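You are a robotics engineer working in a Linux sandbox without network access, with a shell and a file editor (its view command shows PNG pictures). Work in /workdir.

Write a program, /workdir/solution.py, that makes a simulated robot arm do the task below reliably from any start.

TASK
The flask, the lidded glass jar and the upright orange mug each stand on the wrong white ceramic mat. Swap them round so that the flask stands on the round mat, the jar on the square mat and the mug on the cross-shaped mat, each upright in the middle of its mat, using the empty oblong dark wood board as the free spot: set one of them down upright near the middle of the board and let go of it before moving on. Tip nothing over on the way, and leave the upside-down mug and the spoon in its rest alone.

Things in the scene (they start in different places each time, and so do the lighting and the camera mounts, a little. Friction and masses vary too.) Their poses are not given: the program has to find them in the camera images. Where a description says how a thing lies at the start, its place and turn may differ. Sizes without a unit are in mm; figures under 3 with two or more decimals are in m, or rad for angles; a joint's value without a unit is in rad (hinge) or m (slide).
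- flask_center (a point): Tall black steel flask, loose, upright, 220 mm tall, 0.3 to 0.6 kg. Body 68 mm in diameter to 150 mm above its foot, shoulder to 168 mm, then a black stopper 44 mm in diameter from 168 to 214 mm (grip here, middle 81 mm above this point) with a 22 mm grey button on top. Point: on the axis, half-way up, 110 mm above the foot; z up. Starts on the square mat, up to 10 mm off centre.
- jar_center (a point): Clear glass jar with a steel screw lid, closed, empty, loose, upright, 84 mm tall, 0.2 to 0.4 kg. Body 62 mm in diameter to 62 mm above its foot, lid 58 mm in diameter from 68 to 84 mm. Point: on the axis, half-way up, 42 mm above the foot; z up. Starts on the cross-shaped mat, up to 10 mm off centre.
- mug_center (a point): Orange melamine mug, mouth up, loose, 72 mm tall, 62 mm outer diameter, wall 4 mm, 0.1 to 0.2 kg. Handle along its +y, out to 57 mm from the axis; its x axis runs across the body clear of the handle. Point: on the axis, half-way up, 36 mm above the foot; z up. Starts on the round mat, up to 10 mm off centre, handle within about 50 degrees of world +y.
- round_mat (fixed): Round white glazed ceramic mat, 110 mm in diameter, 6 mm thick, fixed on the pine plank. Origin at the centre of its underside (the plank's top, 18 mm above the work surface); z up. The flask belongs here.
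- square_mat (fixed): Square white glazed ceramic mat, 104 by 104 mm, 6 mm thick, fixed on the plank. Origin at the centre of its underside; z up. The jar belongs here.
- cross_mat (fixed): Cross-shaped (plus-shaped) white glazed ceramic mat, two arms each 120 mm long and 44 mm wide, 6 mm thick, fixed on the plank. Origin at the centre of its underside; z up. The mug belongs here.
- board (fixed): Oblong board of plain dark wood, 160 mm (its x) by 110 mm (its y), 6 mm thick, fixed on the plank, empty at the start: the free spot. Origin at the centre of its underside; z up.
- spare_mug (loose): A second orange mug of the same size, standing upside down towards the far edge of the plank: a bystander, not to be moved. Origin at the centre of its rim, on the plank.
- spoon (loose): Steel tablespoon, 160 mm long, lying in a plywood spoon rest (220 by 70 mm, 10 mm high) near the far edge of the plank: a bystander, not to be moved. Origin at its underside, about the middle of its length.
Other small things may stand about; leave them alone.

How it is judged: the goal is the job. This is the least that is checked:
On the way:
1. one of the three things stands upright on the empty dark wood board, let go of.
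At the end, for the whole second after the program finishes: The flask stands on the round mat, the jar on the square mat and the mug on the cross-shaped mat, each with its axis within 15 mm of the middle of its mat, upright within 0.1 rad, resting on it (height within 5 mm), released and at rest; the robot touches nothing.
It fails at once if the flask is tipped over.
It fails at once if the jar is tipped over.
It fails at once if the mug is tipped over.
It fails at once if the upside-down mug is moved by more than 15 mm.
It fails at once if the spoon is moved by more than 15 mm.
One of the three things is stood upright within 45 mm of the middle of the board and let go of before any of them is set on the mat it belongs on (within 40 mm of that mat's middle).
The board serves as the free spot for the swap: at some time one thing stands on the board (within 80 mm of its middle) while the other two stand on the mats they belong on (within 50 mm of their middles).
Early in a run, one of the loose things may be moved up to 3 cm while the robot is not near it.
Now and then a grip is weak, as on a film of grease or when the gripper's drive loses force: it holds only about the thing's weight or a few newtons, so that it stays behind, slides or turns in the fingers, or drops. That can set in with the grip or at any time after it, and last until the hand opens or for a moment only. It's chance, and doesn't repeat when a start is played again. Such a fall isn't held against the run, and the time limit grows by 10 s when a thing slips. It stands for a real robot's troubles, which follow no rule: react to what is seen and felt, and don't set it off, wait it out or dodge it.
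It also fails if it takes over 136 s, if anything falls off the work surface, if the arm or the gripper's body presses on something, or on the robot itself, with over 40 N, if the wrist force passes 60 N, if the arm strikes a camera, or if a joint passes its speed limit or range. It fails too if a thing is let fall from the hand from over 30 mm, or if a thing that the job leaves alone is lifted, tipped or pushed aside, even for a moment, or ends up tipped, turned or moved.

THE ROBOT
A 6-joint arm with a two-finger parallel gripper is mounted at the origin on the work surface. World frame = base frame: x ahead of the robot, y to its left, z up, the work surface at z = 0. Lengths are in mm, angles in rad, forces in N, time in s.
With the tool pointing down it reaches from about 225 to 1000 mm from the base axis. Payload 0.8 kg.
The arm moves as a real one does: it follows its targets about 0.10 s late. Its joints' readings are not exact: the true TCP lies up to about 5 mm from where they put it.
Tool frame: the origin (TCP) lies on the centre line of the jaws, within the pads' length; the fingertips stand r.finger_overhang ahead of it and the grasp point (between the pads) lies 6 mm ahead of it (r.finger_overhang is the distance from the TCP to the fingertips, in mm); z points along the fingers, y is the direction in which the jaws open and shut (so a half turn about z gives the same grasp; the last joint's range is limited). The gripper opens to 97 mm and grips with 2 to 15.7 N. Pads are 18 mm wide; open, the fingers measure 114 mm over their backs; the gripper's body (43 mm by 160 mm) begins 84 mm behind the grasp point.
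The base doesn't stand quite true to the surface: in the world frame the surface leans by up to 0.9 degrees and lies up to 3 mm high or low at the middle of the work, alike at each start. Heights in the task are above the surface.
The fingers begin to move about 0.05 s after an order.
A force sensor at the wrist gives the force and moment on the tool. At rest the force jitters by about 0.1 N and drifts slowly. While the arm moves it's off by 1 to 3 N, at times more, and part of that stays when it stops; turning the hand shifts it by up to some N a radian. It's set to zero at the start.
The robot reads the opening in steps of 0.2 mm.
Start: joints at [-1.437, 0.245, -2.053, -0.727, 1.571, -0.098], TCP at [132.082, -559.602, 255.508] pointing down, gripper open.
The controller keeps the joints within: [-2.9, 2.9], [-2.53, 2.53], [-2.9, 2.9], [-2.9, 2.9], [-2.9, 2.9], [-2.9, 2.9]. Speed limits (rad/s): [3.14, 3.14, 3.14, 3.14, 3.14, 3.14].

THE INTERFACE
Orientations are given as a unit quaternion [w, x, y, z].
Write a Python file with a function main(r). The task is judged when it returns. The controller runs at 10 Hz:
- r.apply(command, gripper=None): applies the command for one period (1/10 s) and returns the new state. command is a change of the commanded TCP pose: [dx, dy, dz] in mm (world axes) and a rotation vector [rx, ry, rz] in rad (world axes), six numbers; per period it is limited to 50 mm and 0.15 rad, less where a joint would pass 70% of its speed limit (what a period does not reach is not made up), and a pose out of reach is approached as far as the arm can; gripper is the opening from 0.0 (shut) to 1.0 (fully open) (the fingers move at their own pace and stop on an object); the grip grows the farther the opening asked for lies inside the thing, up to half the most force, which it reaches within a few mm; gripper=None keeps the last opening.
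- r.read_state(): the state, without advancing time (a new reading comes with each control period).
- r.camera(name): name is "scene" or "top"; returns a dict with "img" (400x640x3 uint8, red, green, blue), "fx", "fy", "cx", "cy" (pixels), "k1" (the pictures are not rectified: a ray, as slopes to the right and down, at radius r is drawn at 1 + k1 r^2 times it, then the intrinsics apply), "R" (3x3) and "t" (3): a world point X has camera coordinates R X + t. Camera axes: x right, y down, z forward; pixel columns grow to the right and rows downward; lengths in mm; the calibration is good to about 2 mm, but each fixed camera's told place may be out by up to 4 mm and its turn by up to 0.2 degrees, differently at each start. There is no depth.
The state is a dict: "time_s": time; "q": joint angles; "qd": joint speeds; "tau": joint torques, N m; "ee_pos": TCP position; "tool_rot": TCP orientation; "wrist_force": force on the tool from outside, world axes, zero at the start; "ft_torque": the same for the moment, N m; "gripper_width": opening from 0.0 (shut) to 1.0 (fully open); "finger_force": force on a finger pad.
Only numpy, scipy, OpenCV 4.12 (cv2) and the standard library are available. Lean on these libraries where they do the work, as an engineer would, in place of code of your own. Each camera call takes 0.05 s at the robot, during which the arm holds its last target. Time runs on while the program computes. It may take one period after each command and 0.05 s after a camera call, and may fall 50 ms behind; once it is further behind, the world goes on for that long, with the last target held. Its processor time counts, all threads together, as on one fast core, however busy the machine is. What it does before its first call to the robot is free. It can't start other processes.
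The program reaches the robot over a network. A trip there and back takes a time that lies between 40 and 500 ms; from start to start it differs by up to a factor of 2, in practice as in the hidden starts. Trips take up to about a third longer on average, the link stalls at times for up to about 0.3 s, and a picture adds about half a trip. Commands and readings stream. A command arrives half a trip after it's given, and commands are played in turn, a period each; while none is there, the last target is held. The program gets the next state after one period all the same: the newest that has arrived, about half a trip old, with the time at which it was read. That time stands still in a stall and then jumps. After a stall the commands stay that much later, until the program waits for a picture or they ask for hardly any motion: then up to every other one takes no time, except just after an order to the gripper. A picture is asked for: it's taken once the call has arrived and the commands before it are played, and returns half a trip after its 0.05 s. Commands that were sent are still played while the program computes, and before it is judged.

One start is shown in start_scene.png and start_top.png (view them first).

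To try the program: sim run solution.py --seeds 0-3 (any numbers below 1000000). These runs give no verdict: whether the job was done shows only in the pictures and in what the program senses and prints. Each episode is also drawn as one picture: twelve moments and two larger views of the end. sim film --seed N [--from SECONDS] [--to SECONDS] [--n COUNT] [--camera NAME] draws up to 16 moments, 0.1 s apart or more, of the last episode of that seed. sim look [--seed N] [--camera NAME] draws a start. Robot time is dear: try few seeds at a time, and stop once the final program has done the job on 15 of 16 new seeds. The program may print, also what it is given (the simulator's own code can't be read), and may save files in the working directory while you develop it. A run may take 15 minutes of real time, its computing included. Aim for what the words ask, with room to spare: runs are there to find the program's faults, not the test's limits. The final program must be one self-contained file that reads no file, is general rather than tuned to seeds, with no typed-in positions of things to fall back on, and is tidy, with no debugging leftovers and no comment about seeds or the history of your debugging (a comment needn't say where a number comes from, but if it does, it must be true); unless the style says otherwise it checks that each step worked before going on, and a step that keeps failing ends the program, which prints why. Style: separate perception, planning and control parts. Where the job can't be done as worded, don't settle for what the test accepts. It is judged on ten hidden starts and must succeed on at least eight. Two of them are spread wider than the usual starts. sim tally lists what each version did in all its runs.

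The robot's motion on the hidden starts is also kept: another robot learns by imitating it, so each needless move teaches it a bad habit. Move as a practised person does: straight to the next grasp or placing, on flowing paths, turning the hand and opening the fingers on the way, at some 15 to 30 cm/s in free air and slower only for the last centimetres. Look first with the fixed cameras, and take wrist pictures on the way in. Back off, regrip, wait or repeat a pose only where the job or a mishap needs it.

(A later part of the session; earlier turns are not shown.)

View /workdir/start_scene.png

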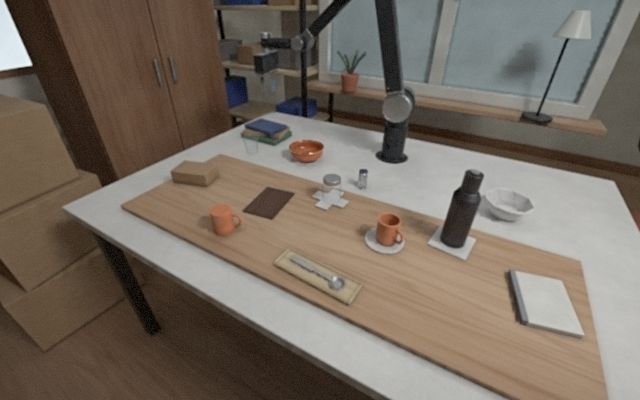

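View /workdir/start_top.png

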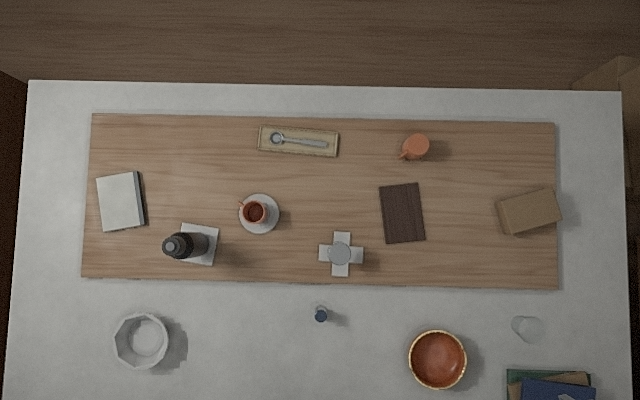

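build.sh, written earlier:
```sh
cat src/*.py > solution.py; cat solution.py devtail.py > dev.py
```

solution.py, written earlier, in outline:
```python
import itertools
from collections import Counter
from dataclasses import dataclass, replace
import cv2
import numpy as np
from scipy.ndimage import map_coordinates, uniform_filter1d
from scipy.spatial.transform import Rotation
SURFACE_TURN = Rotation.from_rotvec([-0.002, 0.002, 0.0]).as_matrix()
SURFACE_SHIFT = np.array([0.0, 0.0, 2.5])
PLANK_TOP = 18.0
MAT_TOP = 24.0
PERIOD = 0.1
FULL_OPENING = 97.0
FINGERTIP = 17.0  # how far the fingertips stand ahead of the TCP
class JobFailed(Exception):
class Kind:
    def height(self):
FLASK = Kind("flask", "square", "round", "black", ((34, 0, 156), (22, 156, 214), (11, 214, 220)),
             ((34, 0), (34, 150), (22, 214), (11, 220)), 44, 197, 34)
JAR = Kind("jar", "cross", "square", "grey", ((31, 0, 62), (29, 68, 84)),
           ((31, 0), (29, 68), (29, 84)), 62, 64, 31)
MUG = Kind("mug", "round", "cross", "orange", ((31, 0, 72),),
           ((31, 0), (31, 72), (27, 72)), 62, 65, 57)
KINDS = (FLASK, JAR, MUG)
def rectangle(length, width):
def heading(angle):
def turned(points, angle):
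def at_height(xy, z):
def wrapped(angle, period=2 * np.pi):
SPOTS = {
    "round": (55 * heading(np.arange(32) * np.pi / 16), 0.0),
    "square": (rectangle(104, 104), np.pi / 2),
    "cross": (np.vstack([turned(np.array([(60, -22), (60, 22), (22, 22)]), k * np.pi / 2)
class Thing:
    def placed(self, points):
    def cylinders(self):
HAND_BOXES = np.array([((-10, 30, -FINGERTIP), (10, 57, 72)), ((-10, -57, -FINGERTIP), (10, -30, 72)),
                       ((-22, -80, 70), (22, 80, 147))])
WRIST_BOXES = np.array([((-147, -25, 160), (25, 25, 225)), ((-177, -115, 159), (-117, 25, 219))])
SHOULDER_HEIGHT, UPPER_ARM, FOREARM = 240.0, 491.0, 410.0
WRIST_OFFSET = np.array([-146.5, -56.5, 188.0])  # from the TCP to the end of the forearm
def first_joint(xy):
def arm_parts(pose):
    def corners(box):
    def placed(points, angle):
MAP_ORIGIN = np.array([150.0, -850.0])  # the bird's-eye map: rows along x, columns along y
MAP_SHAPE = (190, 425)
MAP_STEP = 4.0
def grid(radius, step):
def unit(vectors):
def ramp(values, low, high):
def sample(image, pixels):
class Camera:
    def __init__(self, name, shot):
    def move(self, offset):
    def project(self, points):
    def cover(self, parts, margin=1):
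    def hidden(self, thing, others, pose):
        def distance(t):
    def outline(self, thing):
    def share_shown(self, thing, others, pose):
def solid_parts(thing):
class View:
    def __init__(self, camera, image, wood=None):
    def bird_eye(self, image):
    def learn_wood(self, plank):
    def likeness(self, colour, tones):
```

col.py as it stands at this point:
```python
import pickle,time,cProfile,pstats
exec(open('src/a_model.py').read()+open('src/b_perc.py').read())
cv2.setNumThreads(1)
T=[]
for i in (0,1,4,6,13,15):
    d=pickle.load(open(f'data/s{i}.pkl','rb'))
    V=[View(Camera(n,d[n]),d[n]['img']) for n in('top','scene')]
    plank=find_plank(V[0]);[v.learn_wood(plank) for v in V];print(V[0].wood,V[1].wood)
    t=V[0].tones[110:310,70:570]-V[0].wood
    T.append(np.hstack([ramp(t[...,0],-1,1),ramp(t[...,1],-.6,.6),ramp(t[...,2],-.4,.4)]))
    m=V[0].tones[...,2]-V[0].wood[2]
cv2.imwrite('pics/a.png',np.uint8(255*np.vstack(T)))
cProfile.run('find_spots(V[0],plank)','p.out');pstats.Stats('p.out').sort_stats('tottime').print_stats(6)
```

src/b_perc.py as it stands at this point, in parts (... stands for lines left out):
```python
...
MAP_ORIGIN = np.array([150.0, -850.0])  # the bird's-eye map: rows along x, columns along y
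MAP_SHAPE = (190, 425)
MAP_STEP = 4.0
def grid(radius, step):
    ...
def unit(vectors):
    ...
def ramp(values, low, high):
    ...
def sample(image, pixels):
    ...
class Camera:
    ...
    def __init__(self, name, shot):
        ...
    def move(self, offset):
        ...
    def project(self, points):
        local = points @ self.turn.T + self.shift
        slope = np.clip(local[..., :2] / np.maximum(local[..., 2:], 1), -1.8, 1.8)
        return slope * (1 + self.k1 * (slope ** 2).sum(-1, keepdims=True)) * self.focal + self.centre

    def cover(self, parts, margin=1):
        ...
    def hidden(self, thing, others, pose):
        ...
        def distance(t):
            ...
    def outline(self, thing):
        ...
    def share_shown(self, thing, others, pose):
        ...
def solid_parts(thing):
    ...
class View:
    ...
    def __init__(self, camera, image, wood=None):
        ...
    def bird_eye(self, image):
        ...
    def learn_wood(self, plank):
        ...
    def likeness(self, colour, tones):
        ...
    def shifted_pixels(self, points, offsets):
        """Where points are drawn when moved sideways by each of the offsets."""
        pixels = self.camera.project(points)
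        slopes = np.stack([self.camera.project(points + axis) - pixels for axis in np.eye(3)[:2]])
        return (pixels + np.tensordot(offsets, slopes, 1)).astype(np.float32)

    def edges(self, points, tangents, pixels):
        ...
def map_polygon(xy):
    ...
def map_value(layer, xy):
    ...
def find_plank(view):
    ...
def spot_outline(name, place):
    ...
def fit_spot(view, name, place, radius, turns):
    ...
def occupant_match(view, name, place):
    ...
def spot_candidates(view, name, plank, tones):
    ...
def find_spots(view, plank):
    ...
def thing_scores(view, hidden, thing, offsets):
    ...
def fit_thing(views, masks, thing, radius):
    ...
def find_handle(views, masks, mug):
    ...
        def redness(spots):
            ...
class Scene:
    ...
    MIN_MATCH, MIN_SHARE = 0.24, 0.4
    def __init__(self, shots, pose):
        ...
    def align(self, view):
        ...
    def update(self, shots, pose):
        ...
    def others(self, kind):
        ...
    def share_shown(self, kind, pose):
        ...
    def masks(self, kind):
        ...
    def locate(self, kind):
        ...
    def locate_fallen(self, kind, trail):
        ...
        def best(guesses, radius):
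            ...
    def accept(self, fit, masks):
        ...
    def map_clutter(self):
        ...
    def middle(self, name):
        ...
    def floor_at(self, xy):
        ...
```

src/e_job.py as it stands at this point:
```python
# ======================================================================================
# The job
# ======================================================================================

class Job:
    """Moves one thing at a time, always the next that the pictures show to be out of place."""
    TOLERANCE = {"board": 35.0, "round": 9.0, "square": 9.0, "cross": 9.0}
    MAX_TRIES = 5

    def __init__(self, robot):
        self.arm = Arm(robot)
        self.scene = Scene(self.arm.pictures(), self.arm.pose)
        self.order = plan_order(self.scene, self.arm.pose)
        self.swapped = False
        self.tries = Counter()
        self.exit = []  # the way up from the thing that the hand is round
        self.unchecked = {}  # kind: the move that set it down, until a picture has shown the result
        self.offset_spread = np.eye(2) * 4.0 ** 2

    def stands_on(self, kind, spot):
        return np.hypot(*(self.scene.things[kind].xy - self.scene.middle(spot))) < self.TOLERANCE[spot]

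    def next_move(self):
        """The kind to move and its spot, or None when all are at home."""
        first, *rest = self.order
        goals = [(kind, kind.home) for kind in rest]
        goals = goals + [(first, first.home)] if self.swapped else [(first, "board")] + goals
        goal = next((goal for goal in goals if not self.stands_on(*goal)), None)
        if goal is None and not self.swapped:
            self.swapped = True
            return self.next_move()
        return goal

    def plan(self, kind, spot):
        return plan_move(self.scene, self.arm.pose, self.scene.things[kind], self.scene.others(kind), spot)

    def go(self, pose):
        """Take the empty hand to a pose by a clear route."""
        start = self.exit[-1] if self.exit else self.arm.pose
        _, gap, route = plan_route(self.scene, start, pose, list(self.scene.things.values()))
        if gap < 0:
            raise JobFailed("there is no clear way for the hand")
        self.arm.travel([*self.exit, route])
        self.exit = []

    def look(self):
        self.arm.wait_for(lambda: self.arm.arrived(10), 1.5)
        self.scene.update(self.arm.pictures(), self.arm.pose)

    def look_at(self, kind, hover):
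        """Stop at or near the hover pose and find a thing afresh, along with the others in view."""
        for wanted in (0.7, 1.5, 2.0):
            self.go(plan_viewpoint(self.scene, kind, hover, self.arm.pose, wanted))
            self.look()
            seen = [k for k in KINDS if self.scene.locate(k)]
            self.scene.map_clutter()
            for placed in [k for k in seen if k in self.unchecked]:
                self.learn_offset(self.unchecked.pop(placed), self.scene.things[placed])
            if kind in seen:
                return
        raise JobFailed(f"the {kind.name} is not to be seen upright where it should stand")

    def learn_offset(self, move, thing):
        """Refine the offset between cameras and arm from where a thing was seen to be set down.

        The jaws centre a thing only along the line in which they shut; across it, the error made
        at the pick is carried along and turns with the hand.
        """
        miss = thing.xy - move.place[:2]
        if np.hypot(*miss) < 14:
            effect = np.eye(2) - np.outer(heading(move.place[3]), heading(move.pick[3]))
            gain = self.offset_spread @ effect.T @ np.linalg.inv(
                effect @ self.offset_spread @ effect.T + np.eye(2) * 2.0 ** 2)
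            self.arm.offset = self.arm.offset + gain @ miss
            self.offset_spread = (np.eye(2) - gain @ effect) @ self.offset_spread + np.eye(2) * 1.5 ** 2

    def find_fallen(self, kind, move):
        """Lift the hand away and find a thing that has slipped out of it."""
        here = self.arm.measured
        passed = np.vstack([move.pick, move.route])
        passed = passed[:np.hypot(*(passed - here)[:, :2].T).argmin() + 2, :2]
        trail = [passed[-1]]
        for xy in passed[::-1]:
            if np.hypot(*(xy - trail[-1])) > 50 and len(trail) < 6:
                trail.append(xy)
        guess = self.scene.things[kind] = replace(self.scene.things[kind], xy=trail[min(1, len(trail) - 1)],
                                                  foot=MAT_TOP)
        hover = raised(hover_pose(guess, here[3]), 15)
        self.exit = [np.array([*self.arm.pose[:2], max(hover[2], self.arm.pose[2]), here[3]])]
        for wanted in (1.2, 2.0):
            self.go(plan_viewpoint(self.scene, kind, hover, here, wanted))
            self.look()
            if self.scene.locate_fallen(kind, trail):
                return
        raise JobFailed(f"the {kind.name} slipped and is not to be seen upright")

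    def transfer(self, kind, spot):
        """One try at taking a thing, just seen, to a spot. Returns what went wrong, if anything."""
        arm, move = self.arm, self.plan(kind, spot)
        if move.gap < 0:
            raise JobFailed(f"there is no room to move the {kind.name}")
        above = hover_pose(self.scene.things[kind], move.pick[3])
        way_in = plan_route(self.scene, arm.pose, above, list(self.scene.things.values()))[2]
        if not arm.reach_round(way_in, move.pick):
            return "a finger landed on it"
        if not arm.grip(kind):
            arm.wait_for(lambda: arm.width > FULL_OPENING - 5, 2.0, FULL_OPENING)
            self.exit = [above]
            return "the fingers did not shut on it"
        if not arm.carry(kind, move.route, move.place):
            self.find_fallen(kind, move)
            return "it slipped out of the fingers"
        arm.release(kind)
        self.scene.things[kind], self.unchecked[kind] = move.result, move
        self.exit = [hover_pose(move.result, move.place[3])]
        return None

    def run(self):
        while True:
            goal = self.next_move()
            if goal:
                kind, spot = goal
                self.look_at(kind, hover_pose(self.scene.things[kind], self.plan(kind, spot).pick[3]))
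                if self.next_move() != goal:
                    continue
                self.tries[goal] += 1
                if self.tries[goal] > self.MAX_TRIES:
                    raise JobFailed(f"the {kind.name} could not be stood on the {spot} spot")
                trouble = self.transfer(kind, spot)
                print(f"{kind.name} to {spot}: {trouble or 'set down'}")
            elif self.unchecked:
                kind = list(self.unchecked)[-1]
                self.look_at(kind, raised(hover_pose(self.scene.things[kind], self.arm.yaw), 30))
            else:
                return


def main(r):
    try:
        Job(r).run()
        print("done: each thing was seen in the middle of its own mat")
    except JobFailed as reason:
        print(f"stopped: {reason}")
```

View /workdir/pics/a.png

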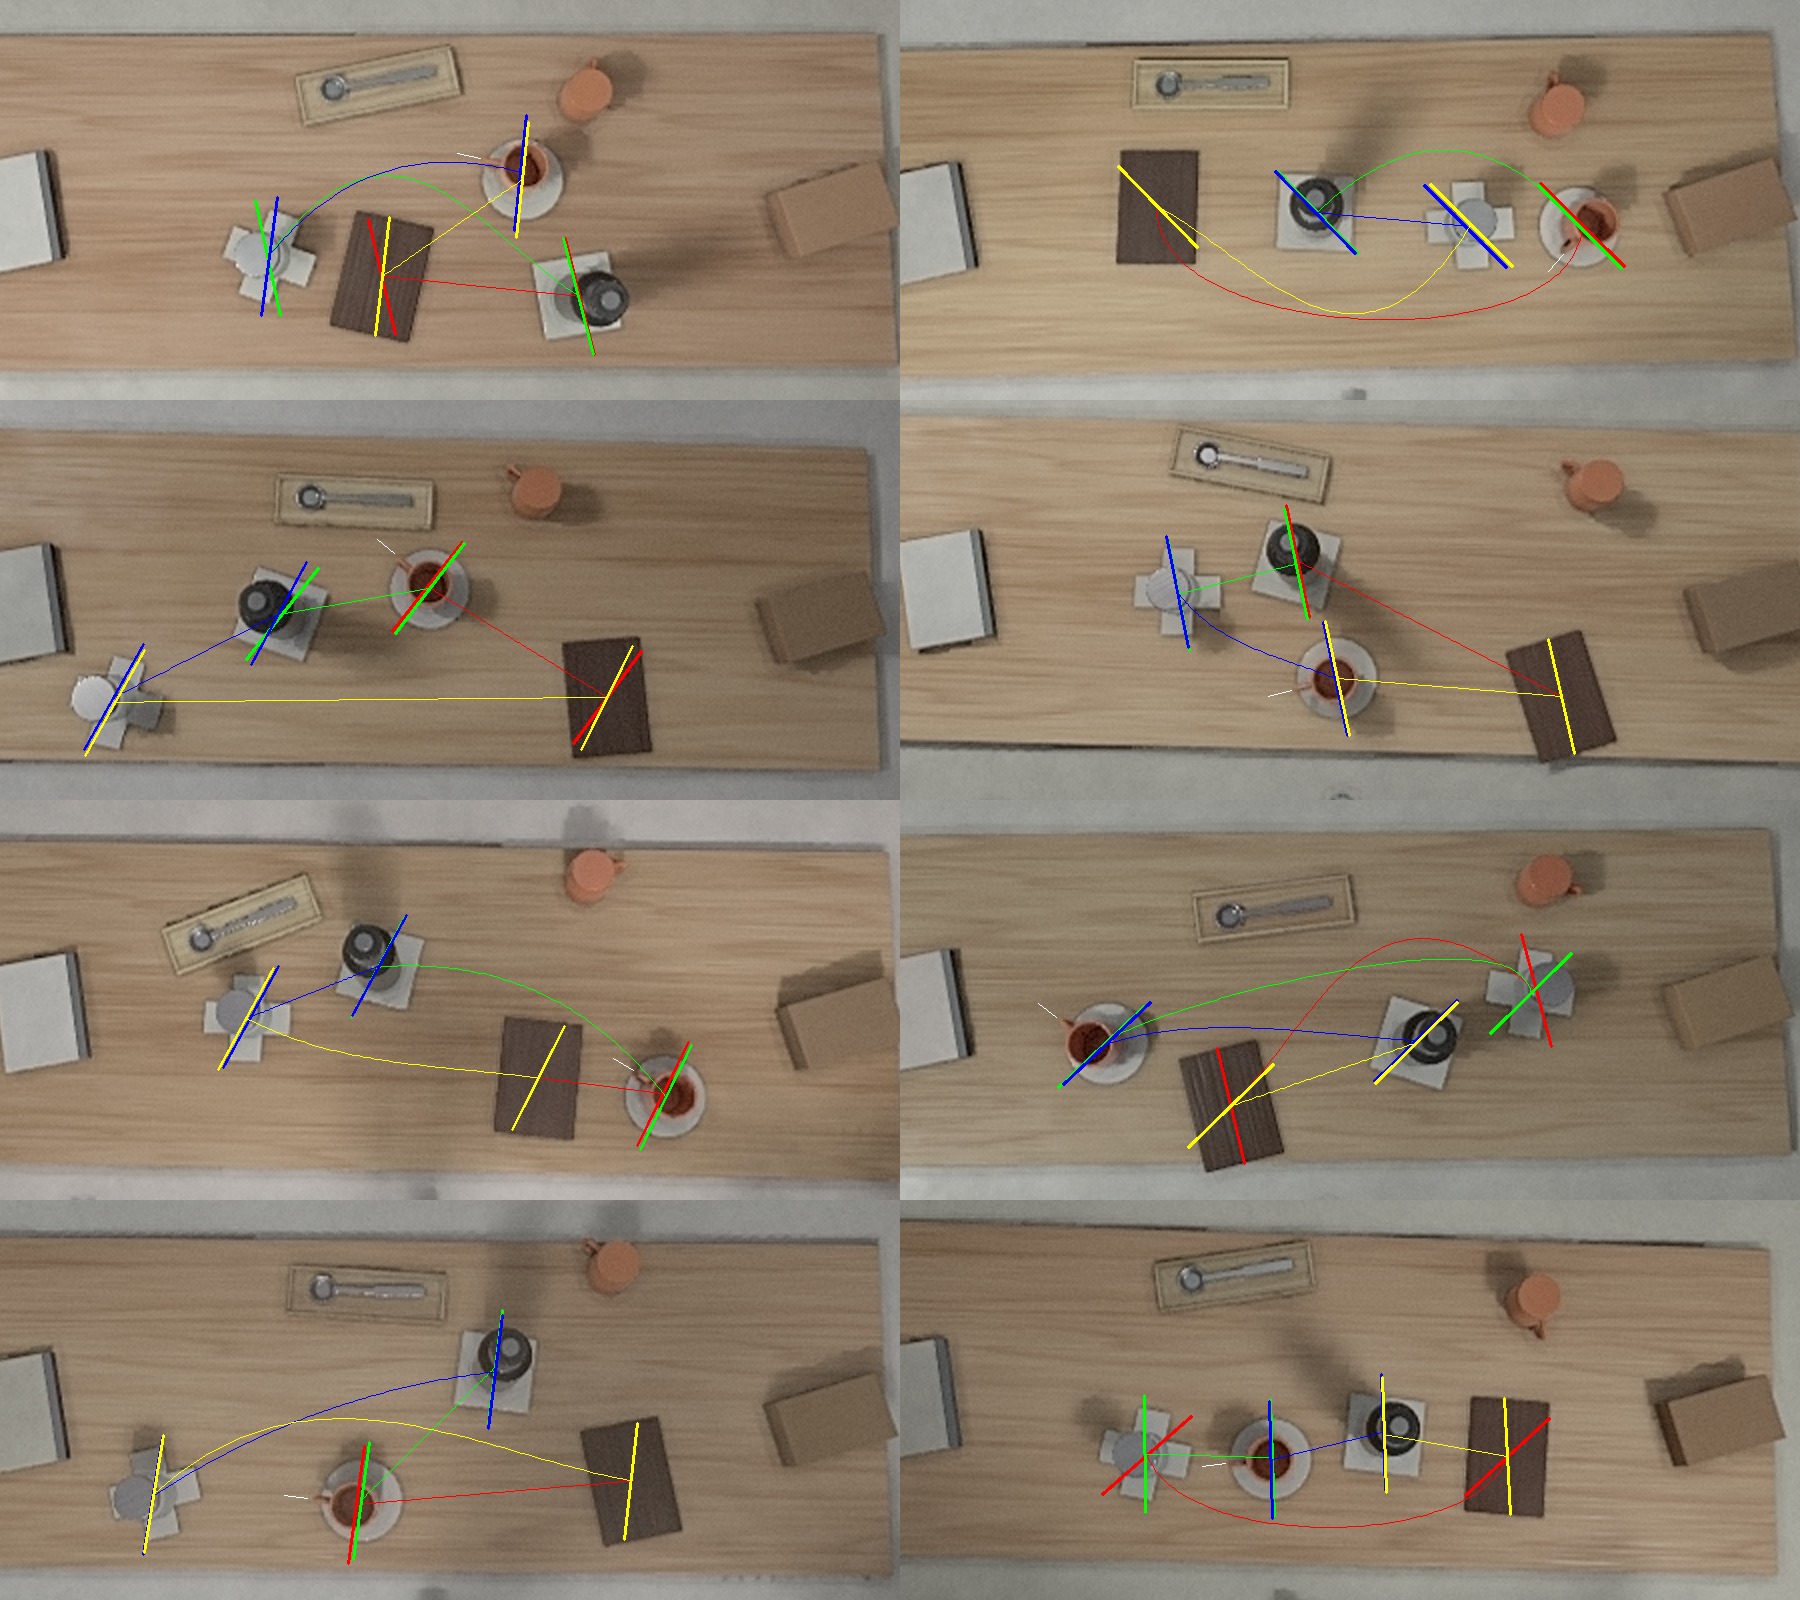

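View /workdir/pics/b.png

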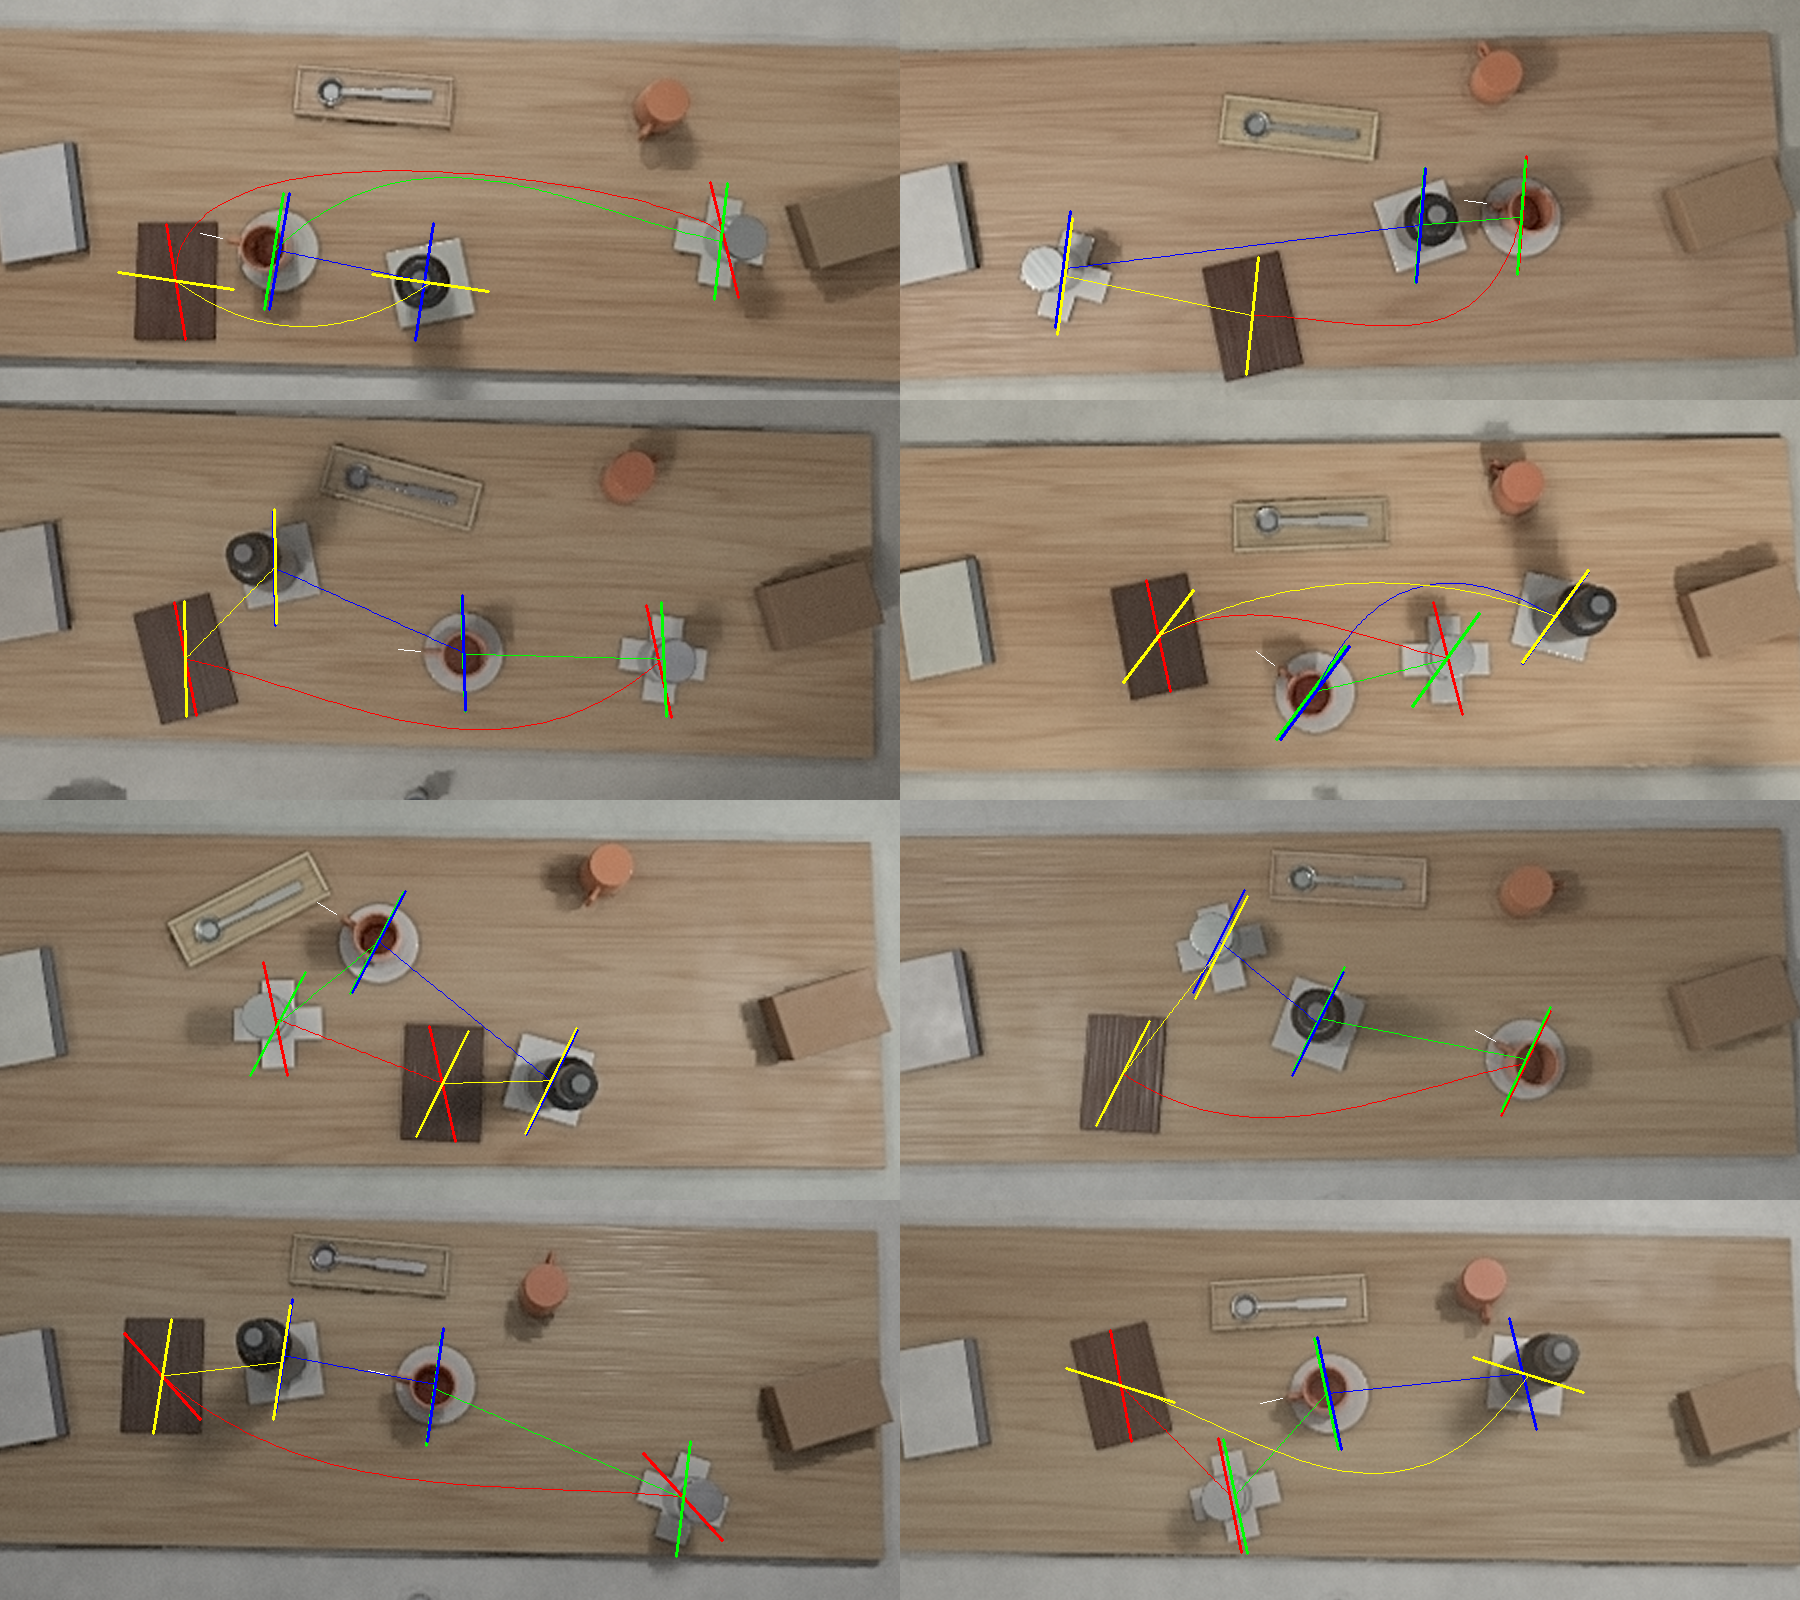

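```bash
cd /workdir; python3 - <<'E'
s=open('src/b_perc.py').read()
s=s.replace('''        local = points @ self.turn.T + self.shift
''','''        local = np.einsum("ij,...j->...i", self.turn, points) + self.shift
''').replace('''        slopes = np.stack([self.camera.project(points + axis) - pixels for axis in np.eye(3)[:2]])
        return (pixels + np.tensordot(offsets, slopes, 1)).astype(np.float32)''','''        along_x, along_y = (np.float32(self.camera.project(points + axis) - pixels) for axis in np.eye(3)[:2])
        dx, dy = np.float32(offsets).T[..., None, None]
        return np.float32(pixels) + dx * along_x + dy * along_y''')
open('src/b_perc.py','w').write(s)
s=open('src/e_job.py').read()
s=s.replace("def main(r):\n","def main(r):\n    cv2.setNumThreads(1)\n")
open('src/e_job.py','w').write(s)
E
sh build.sh; python3 tq.py | cut -c1-14 | xargs; python3 - <<'E'
import pickle
from solution import *
d=pickle.load(open(f'data/s6.pkl','rb'));p=np.array([132,-560,255,-1.34])
sc=Scene({n:d[n] for n in('top','scene')},p);o=plan_order(sc,p);print(sc.spots)
for k,s in zip(o+o[:1],['board']+[k.home for k in o[1:]+o[:1]]):
    mv=plan_move(sc,p,sc.things[k],sc.others(k),s)
    print(mv.gap,clearance(sc,np.vstack([mv.pick,mv.route[::6],mv.place]),sc.others(k),k).round())
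    sc.things[k]=mv.result;p=mv.place
E
sim run dev.py --seeds 2
```

```text
0 0.32 0.13 | 1 0.26 0.26 | 2 0.35 0.07 | 3 0.27 0.14 | 4 0.32 0.17 | 5 0.34 0.15 | 6 0.41 0.14 | 7 0.27 0.25 | 8 0.28 0.23 | 9 0.29 0.21 | 10 0.29 0.17 11 0.25 0.16 12 0.36 0.14 13 0.33 0.15 14 0.25 0.18 15 0.32 0.15
{'round': array([484.,  72.,   0.]), 'square': array([ 663.5      , -111.5      ,    1.4562634]), 'cross': array([4.90000000e+02, 3.55500000e+02, 2.54532925e-01]), 'board': array([ 5.15000000e+02, -2.98500000e+02,  1.94532925e-01])}
56.00140544900938 [162. 162. 138. 115.  95.  79.  68.  62.  57.  58.  68.  84. 104. 127.
 149. 153.]
109.68292236328125 [110. 110. 112. 114. 120. 132. 143. 155. 166. 179. 193. 207. 221. 235.
 222. 220.]
29.896742378409996 [105. 105.  90.  90.  90.  90.  71.  41.  33.  33.  40.  53.  66.  80.
 100.  94.]
8.518019536669456 [151. 151. 106.  65.  30.  12.  19.  24.   9.  13.  42.  71.  92.  92.
  86.  80.]
seed 2: ran (35.03 s, 0.84 s of it while the program computed)
  peaks (forces smoothed over 0.04 s; joint_speed as a share of its limit): {'wrist_N': 15.25, 'joint_speed': 0.34}
  printed:
       t=4.2-8.2 gap 69 yaw -2.21>-2.21 top 42 dz 0.4 off [0. 0.] mug to board: set down
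       t=11.0 mug moved [6.  2.5] match 0.63 share 2.00 ok=True lean=[0. 0.] foot 24.0
       t=11.0-15.3 gap 93 yaw -2.21>-2.21 top 42 dz -5.7 off [ 2.1 -1.6] flask to round: set down
       t=18.3-23.0 gap 69 yaw -2.04>-2.04 top 42 dz -5.7 off [ 2.6 -2. ] jar to square: set down
       t=26.0-32.4 gap 34 yaw -2.04>-2.04 top 42 dz -5.6 off [ 3.8 -1.9] mug to cross: set down
       t=33.6 mug moved [-5.5 -3.5] match 0.62 share 1.59 ok=True lean=[0. 0.] foot 24.0
    done: each thing was seen in the middle of its own mat
       final {'flask': [2.5, 1.5], 'jar': [2.5, 3.5], 'mug': [-5.5, -3.5]}
       log 0
seed 2 drawn, picture: /workdir/pics/film_18_2.png
1 run
```

View /workdir/pics/film_18_2.png

```bash
cd /workdir; cat > show.py <<'E'
import pickle,sys,numpy as np
np.set_printoptions(precision=1,suppress=True,linewidth=200)
L=pickle.load(open(f'runs/r{sys.argv[1]}.pkl','rb'));a,b=float(sys.argv[2]),float(sys.argv[3])
for c,g,s in L['steps']:
    if a<=s['time_s']<=b: print(f"{s['time_s']:.2f}",c[:3],g and round(g*97),s['ee_pos'],s['wrist_force'],(s['ft_torque']*1000).round(),f"{s['gripper_width']*97:.1f} {s['finger_force']:.1f}")
E
python3 show.py 0 3 16.2
```

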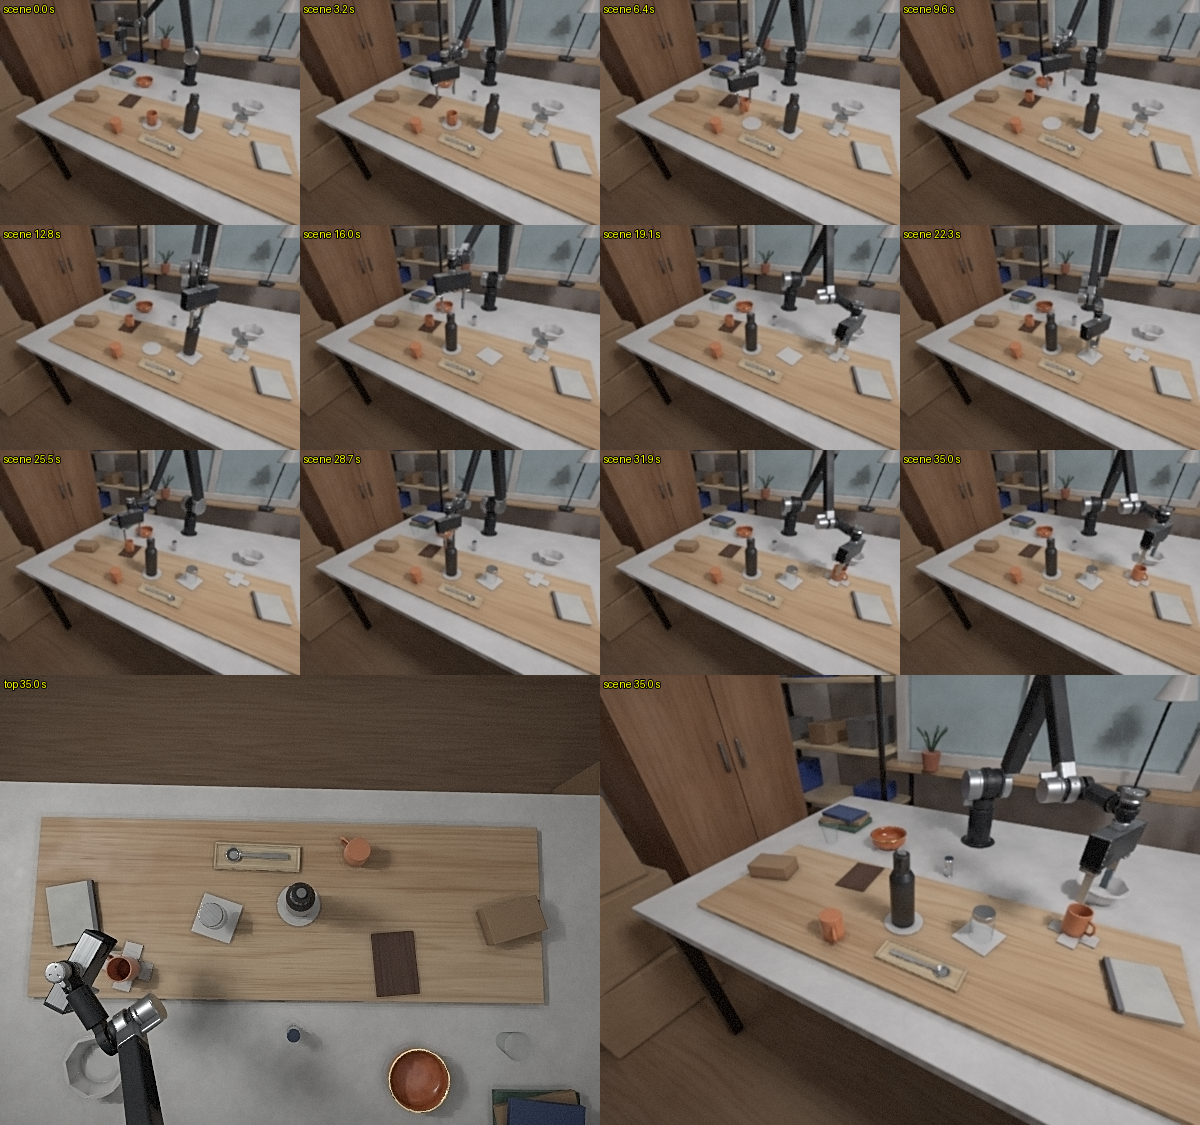

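```text
3.03 [19.4 20.6 -4.4] None [ 527.6 -134.1  169.1] [-0.1 -0.8  0.4] [ 8. -9.  5.] 97.0 0.0
3.14 [19.4 20.7 -4.4] None [ 549.  -112.   164.9] [-0.2 -1.1  0.1] [-0. -9.  2.] 97.0 0.0
3.25 [19.4 20.7 -4.4] None [570.  -89.8 160.3] [-0.7 -0.8  0.1] [  8. -11.   1.] 97.0 0.0
3.35 [18.2 19.4 -4.1] None [589.4 -69.3 156.1] [ 0.4 -1.2  0.5] [14. -7.  3.] 97.0 0.0
3.45 [13.2 14.1 -3. ] None [608.1 -49.4 152. ] [-0.3  0.5  0.1] [ 27. -26.   1.] 97.0 0.0
3.54 [ 7.9  8.4 -1.8] None [622.4 -34.2 148.7] [0.8 0.2 0. ] [ 25. -31.   7.] 97.0 0.0
3.64 [ 2.6  2.8 -0.6] None [633.3 -22.7 145.9] [-0.3 -0.6  0.5] [ 34. -26.  11.] 97.0 0.0
3.74 [-0.  0. -0.] None [639.4 -17.2 143.5] [-0.2 -0.5 -0. ] [ 26. -28.  12.] 97.0 0.0
4.28 [-0.3  0.1 -3.3] None [641.7 -16.2 141.1] [-0.2 -0.5  0.6] [13.  5. 11.] 97.0 0.0
4.38 [ -0.7   0.3 -10. ] None [641.8 -16.2 139.2] [-0.2 -0.5  0.6] [16. 17.  1.] 97.0 0.0
4.47 [ -0.   -0.  -15.3] None [644.2 -16.4 134.5] [-0.6  0.   0.8] [ 6.  5. -2.] 97.0 0.0
4.58 [ -0.   -0.  -11.2] None [645.  -16.5 121.9] [-0.1  0.2  0.6] [ 9. -4. 11.] 97.0 0.0
4.67 [-0.  -0.  -7.1] None [643.2 -16.3 106.7] [-0.2 -0.6  0.4] [10. -5.  9.] 97.0 0.0
4.73 [-0.  -0.  -3.2] None [642.1 -16.2 100. ] [ 0.4 -0.4  0.3] [6. 3. 2.] 97.0 0.0
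4.73 [-0.  0. -0.] None [642.1 -16.2 100. ] [ 0.4 -0.4  0.3] [6. 3. 2.] 97.0 0.0
4.97 [0. 0. 0.] None [641.1 -16.1  90.7] [-0.4 -0.6  0.1] [ 11. -11.   8.] 97.0 0.0
5.08 [-0.  0. -0.] 48 [641.1 -16.1  90.7] [-0.2 -0.3  0.2] [ 4. -5. 11.] 97.0 0.0
5.17 [0. 0. 0.] None [640.8 -16.1  90.6] [-0.2 -0.3  0.1] [ 5. -3.  2.] 87.9 0.0
5.28 [0. 0. 0.] None [640.7 -16.1  90.5] [-0.3 -0.7  0.3] [ 9. -5.  8.] 73.6 0.0
5.38 [0. 0. 0.] None [640.6 -16.   90.5] [-0.7 -0.8  0.5] [-46. -14.   3.] 60.8 7.8
5.47 [0. 0. 0.] None [640.6 -15.8  90.5] [-0.2 -0.7  0. ] [-25.   2.  13.] 60.8 7.8
5.57 [0.  0.  3.8] None [640.6 -15.7  90.5] [-0.3 -0.7 -0. ] [-40.   5.  11.] 60.8 7.8
5.68 [ 0.   0.  11.3] None [640.3 -15.6  90.5] [ 0.3 -0.8 -0.8] [ -21. -121.   14.] 60.8 7.8
5.78 [-0.6 -1.  15.1] None [638.3 -15.4  95. ] [-0.1 -0.8 -2. ] [ 11. -15.   7.] 60.8 7.8
5.88 [-3.2 -5.4  8.7] None [636.7 -15.2 108.5] [-0.2 -1.1 -1.7] [12. -2.  6.] 60.8 7.8
5.97 [ -6.6 -11.1   3.3] None [636.1 -16.  123.4] [-0.7  0.4 -1.5] [ 58. -13.  10.] 60.8 7.8
6.08 [-10.5 -17.8   0.1] None [636.  -24.2 133.8] [-0.   0.3 -0.2] [ 48. -97.   3.] 60.8 7.8
6.18 [-11.8 -20.    0.1] None [626.2 -41.5 134.9] [-0.3  0.8 -1.6] [ 39. -27.  12.] 60.8 7.8
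6.28 [-11.8 -20.    0.1] None [614.5 -59.9 133.4] [-0.2 -1.5 -2. ] [ 3.  1. 11.] 60.8 7.8
6.38 [-11.8 -20.    0.1] None [602.4 -80.5 133.1] [-0.4  0.3 -1.9] [  4. -14.   4.] 60.8 7.8
6.47 [-11.8 -20.    0.1] None [ 590.6 -100.8  133.3] [ 0.2  0.  -1.5] [  1. -20.   6.] 60.8 7.8
6.58 [-11.8 -20.    0.1] None [ 577.8 -122.5  133.4] [ 0.3 -0.6 -2.1] [  5. -14.   6.] 60.8 7.8
6.67 [-11.8 -20.    0.1] None [ 567.  -140.9  133.5] [-0.4 -0.6 -2.4] [  9. -13.  13.] 60.8 7.8
6.78 [-11.8 -20.    0.1] None [ 555.2 -160.9  133.5] [ 0.1  0.1 -1.9] [ 16. -15.   7.] 60.8 7.8
6.88 [-11.8 -20.    0.1] None [ 542.4 -182.6  133.6] [ 0.5 -0.5 -1. ] [ 6. -4.  2.] 60.8 7.8
6.98 [-11.8 -20.    0.1] None [ 530.6 -202.7  133.7] [ 0.2 -0.7 -1.1] [12. -7.  7.] 60.8 7.8
7.07 [-10.6 -18.    0.1] None [ 520.8 -219.4  133.8] [-0.5 -0.2 -1.8] [  7. -13.  15.] 60.8 7.8
7.17 [ -6.8 -11.5  -2.6] None [ 509.4 -238.5  133.8] [ 0.1 -0.5 -1.5] [-4. -2. 11.] 60.8 7.8
7.28 [-3.5 -6.  -8. ] None [ 500.  -255.1  133.6] [-0.3 -1.6 -0.7] [-20.  19.  12.] 60.8 7.8
7.38 [ -0.8  -1.4 -13. ] None [ 495.6 -265.3  131.8] [-0.5 -0.7 -0.9] [-34.  28.  -2.] 60.8 7.8
7.47 [-0. -0. -9.] None [ 493.7 -268.5  121.6] [-0.4 -1.2 -1. ] [-14. -12.   5.] 60.8 7.8
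7.58 [-0.  -0.  -5.5] None [ 492.2 -268.3  108. ] [ 0.3 -0.5 -1.5] [14. 14.  3.] 60.8 7.8
7.67 [-0.  -0.  -3.4] None [ 491.7 -268.    98.9] [ 0.  -0.9 -2. ] [  2. -10.   6.] 60.8 7.8
7.78 [-0.  -0.  -1.5] None [ 491.8 -268.1   94.1] [-0.4  0.2 -2. ] [ 15. -16.   5.] 60.8 7.8
7.88 [-0. -0. -0.] None [ 492.4 -268.6   92.5] [-2.7  1.   8.6] [448. 732. -15.] 60.8 7.9
7.97 [-0.  0. -0.] 97 [ 492.6 -268.7   92.5] [-2.   0.9  7.2] [418. 595. -20.] 60.8 7.9
8.08 [0. 0. 0.] None [ 492.4 -268.6   91.9] [-0.2 -0.2  0.6] [  0. -18.  11.] 70.2 0.0
8.18 [0. 0. 0.] None [ 492.3 -268.6   91.5] [-0.2 -0.7  0.3] [12. -8.  5.] 84.4 0.0
8.28 [0.  0.  3.7] 97 [ 492.2 -268.5   91.3] [-0.3 -0.3  0.1] [ 5.  3. 10.] 95.1 0.0
8.38 [ 0.   0.  11.2] None [ 491.6 -268.1   90.7] [-0.5 -0.4 -0. ] [ -1. -17.   2.] 96.7 0.0
8.48 [ 0.1  0.6 17.6] None [ 489.4 -266.5   95.1] [ 0.4 -1.  -0.7] [ -4. -24.   9.] 97.0 0.0
8.58 [ 1.   5.6 14.1] None [ 487.3 -265.1  109.1] [-0.4 -0.6 -1.5] [ 9. -4. 13.] 97.0 0.0
8.68 [ 2.  11.9  9.6] None [ 486.8 -263.9  125.6] [-0.2 -0.9 -0. ] [-38.  -2.   7.] 97.0 0.0
8.78 [ 3.2 19.9  6.8] None [ 489.  -256.3  138.6] [-0.6 -1.5 -0.4] [-34.  19.   9.] 97.0 0.0
8.88 [ 3.9 25.8  8.2] None [ 495.  -242.8  149. ] [ 0.  -1.2 -0.5] [-23. -10.  -3.] 97.0 0.0
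8.97 [ 3.8 26.4  8.4] None [ 501.  -220.6  158.3] [ 0.1 -1.1  0.2] [-11. -15.   0.] 97.0 0.0
9.07 [ 3.8 26.4  8.4] None [ 504.7 -196.3  165.7] [-0.2 -1.  -0.3] [  6. -10.   6.] 97.0 0.0
9.18 [ 3.8 26.4  8.4] None [ 509.3 -165.1  175.6] [ 0.3 -0.4 -0.9] [  1. -11.   9.] 97.0 0.0
9.28 [ 4.  26.4  8.4] None [ 512.9 -140.7  183.4] [ 0.1 -0.9 -0.6] [10. -9.  2.] 97.0 0.0
9.38 [ 4.2 26.4  8.4] None [ 516.2 -114.   191.3] [-0.1 -0.6  0.4] [  8. -21.  -1.] 97.0 0.0
9.47 [ 4.6 26.3  8.4] None [517.6 -86.8 197.5] [ 0.2 -0.4 -0.3] [ 7.  2. 10.] 97.0 0.0
9.57 [ 5.  26.2  8.4] None [520.6 -60.3 204.7] [ 0.2 -1.3 -0.7] [ 6. -5.  4.] 97.0 0.0
9.62 [ 5.6 26.1  8.4] None [522.6 -49.4 208.2] [-0.8 -0.9 -0.5] [12. -4.  2.] 97.0 0.0
9.78 [ 6.2 26.   8.4] None [531.6  -6.3 222.2] [-0.6  0.5 -0.1] [113. -28.   2.] 97.0 0.0
9.88 [ 7.  25.8  8.4] None [536.3  14.3 228.9] [-0.5 -1.  -0.8] [-30.  -7.  10.] 97.0 0.0
9.98 [ 7.8 25.5  8.4] None [542.5  38.8 236.7] [-0.6 -0.6  0.1] [  4. -19.   3.] 97.0 0.0
10.07 [ 8.7 25.3  8.4] None [549.3  62.2 245.6] [-0.3 -1.1 -0.2] [  1. -18.   4.] 97.0 0.0
10.18 [ 9.7 24.9  8.3] None [558.2  89.7 258.1] [-1.  -1.5 -0.2] [11. -5.  7.] 97.0 0.0
10.28 [ 9.9 22.6  7.7] None [566.6 112.6 266.9] [-0.2 -1.  -0.2] [ 5. -3.  8.] 97.0 0.0
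10.38 [ 7.7 16.1  5.5] None [577.2 138.6 275.8] [-0.8  0.1  0.4] [12. -5. 10.] 97.0 0.0
10.47 [4.8 9.6 3.3] None [585.8 157.6 282.3] [-0.7 -0.4 -0.5] [ 26. -28.   9.] 97.0 0.0
10.57 [1.6 3.2 1.1] None [592.4 171.2 286.9] [-0.1 -0.2 -0.5] [ 33. -31.  19.] 97.0 0.0
10.68 [-0. -0. -0.] None [597.6 180.8 289.5] [0.4 0.5 0.1] [ 26. -19.   3.] 97.0 0.0
11.13 [-0.2  0.3 -3.2] None [599.9 184.7 288.7] [-0.1 -0.9  0. ] [15. -9. 11.] 97.0 0.0
11.23 [-0.5  0.8 -9.7] None [600.2 185.2 287.5] [-0.9 -0.7 -0.1] [ 6. 15. 12.] 97.0 0.0
11.33 [ -0.  -0. -16.] None [603.1 186.5 284.1] [-0.6 -0.7  0.5] [ 11. -20.  12.] 97.0 0.0
11.43 [ -0.   -0.  -16.3] None [602.7 186.9 270.3] [-0.1  0.1  0.4] [ 6. -4. 11.] 97.0 0.0
11.53 [ -0.   -0.  -10.8] None [602.  186.7 252.8] [-0.1 -0.3 -0.2] [11. -6.  9.] 97.0 0.0
11.64 [-0.  -0.  -6.9] None [601.4 186.6 237.5] [-0.3 -0.4 -0.6] [ 11. -17.   7.] 97.0 0.0
11.74 [-0.  -0.  -3.1] None [600.8 186.5 228.7] [-0.1  0.1  0.2] [5. 1. 5.] 97.0 0.0
11.83 [-0. -0. -0.] None [600.2 186.3 224.3] [-0.  -0.7  0.2] [ 7. -4.  5.] 97.0 0.0
11.94 [-0. -0. -0.] 30 [599.9 186.3 223. ] [-0.2 -0.6  0.3] [8. 4. 2.] 97.0 0.0
12.03 [0. 0. 0.] None [599.9 186.3 223. ] [ 0.1 -0.6  0.4] [12.  6.  3.] 88.8 0.0
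12.13 [0. 0. 0.] None [599.7 186.3 222.8] [-0.2 -0.4 -0.1] [  4. -11.   6.] 74.8 0.0
12.23 [0. 0. 0.] None [599.5 186.3 222.7] [ 0.1 -0.6  0.2] [ 3. -8.  5.] 60.1 0.0
12.34 [0. 0. 0.] None [599.5 186.2 222.6] [ 1.2 -1.8  0.4] [-138. -202.   51.] 44.0 3.5
12.43 [0. 0. 0.] None [599.4 186.2 222.6] [-0.1 -1.   0.3] [-30. -11.  12.] 44.0 7.9
12.54 [0.  0.  3.9] None [599.4 186.2 222.6] [ 0.  -0.8  0.3] [-39.  -9.   5.] 44.0 7.9
12.63 [ 0.   0.  11.6] None [599.3 186.2 222.6] [ 1.2 -0.8  3.2] [ -22. -269.    9.] 44.0 7.8
12.74 [ 0.3 -1.3 15.1] None [594.2 185.4 223.8] [-1.   0.6 -7.1] [200. 139. -11.] 44.0 7.9
12.83 [ 1.3 -6.6  8.5] None [593.1 185.  234.8] [-1.1 -0.5 -5.3] [-82. 109.  19.] 44.0 7.8
12.94 [  2.6 -13.5   2.9] None [595.9 183.6 251.5] [-0.3  1.  -4.5] [262. -93.  -2.] 44.0 7.8
13.04 [  4.  -21.2   0. ] None [599.9 173.5 260.5] [-0.3  0.7 -4.4] [142. -25.  -1.] 44.0 7.8
13.13 [  4.4 -23.2   0. ] None [604.1 156.4 263. ] [-0.3  0.6 -4.9] [119. -62.   8.] 44.0 7.8
13.24 [  4.4 -23.2   0. ] None [609.9 131.7 264. ] [ 0.  -0.2 -5.5] [ 13. -34.   9.] 44.0 7.8
13.33 [  4.4 -23.2   0. ] None [614.2 110.  264. ] [-0.2 -0.1 -5.9] [ 48. -44.   5.] 44.0 7.8
13.43 [  4.4 -23.2   0. ] None [617.9  86.5 264.1] [-0.6 -0.1 -5.7] [  3. -38.  10.] 44.0 7.8
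13.53 [  4.4 -23.2   0. ] None [621.   63.3 264.4] [-0.6  0.4 -5.7] [54. 11.  3.] 44.0 7.8
13.64 [  4.1 -21.5   0. ] None [625.6  38.1 267.1] [ 0.1 -0.7 -4.5] [27. -7. -2.] 44.0 7.8
13.72 [  2.7 -14.2  -2.1] None [629.4  19.5 268.5] [-0.8 -0.5 -5.7] [ -6. -45.   7.] 44.0 7.8
13.83 [ 1.4 -7.5 -7.6] None [633.3  -0.7 267.5] [-0.4 -1.5 -4.7] [-122.   -1.    9.] 44.0 7.8
13.94 [  0.3  -2.  -13.2] None [636.3 -12.6 261.2] [-0.8 -0.7 -5.1] [-50.  79.   8.] 44.0 7.8
14.04 [-0.  -0.  -9.4] None [641.  -17.5 252.6] [ 0.6 -0.9 -4.2] [-121. -202.   13.] 44.0 7.8
14.13 [-0.  -0.  -5.7] None [640.6 -18.  240.3] [ 0.5  0.2 -4.9] [ 96. -53.   3.] 44.0 7.8
14.24 [-0.  -0.  -3.5] None [638.4 -17.8 229.1] [-1.  -0.5 -6.2] [14. 49. 14.] 44.0 7.8
14.33 [-0.  -0.  -1.5] None [638.3 -17.8 225. ] [-0.1  0.3 -5.4] [ 67. -43.   4.] 44.0 7.8
14.44 [-0. -0. -0.] None [638.3 -17.8 222.8] [-0.2 -0.5 -5.1] [ 24. -13.   9.] 44.0 7.8
14.53 [-0. -0. -1.] None [638.5 -17.8 222.8] [-0.4 -0.3 -4.6] [52. 14.  9.] 44.0 7.9
14.63 [-0. -0. -1.] None [638.6 -17.7 222.8] [-0.6 -0.4 -2.5] [ 93. 142.   4.] 44.0 7.9
14.74 [-0. -0. -1.] None [639.2 -17.8 222.7] [-1.5 -0.2  3. ] [230. 581.  27.] 44.0 7.9
14.83 [-0. -0. -1.] None [639.8 -17.9 222.6] [-2.6 -0.6  6. ] [161. 669.  28.] 44.0 7.9
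14.93 [-0. -0. -1.] None [640.4 -18.  222.5] [-2.2 -0.2  7.4] [128. 576.   3.] 44.0 7.9
15.04 [-0. -0. -1.] None [641.1 -18.1 222.4] [-3.4  0.3 10.6] [207. 755.  -0.] 44.0 7.9
15.14 [-0.  0. -0.] 97 [641.7 -18.1 222.3] [-3.7  0.3 13.1] [171. 821.   7.] 44.0 7.9
15.23 [0. 0. 0.] None [639.7 -18.  218.7] [-0.  -0.7  0.1] [-4. 14.  5.] 52.2 0.0
15.32 [0. 0. 0.] None [638.6 -17.9 216.5] [-0.2 -0.   0.2] [ 0. -4.  8.] 65.0 0.0
15.44 [0.  0.  3.8] 97 [638.4 -17.9 216.2] [ 0.1 -0.1  0.5] [  8. -13.   6.] 82.3 0.0
15.54 [ 0.   0.  11.4] None [637.  -17.7 215.1] [-0.5 -0.3  0.3] [  3. -18.  10.] 94.4 0.0
15.64 [ 0.   0.  19.1] None [633.5 -17.3 217.1] [-0.5 -0.5 -0.9] [5. 4. 7.] 96.7 0.0
15.74 [-0.1  0.5 19.7] None [633.8 -17.4 233.1] [-0.1  0.1 -0. ] [ -2. -24.   3.] 97.0 0.0
15.83 [-1.8  4.9 11.9] None [634.8 -17.4 252.4] [-0.2 -0.2  0.4] [  3. -17.  11.] 97.0 0.0
15.93 [-3.8 10.3  6.1] None [634.7 -17.3 269.8] [ 0.3 -0.8  0.6] [-35. -26.  16.] 97.0 0.0
16.03 [-6.5 17.7  0.8] None [632.4 -11.2 280.1] [-0.3 -1.4  0.4] [-29. -16.   8.] 97.0 0.0
16.13 [-9.1 24.7 -0.3] None [630.7   3.4 288.2] [-0.3 -1.   0.1] [-32. -50.  15.] 97.0 0.0
```

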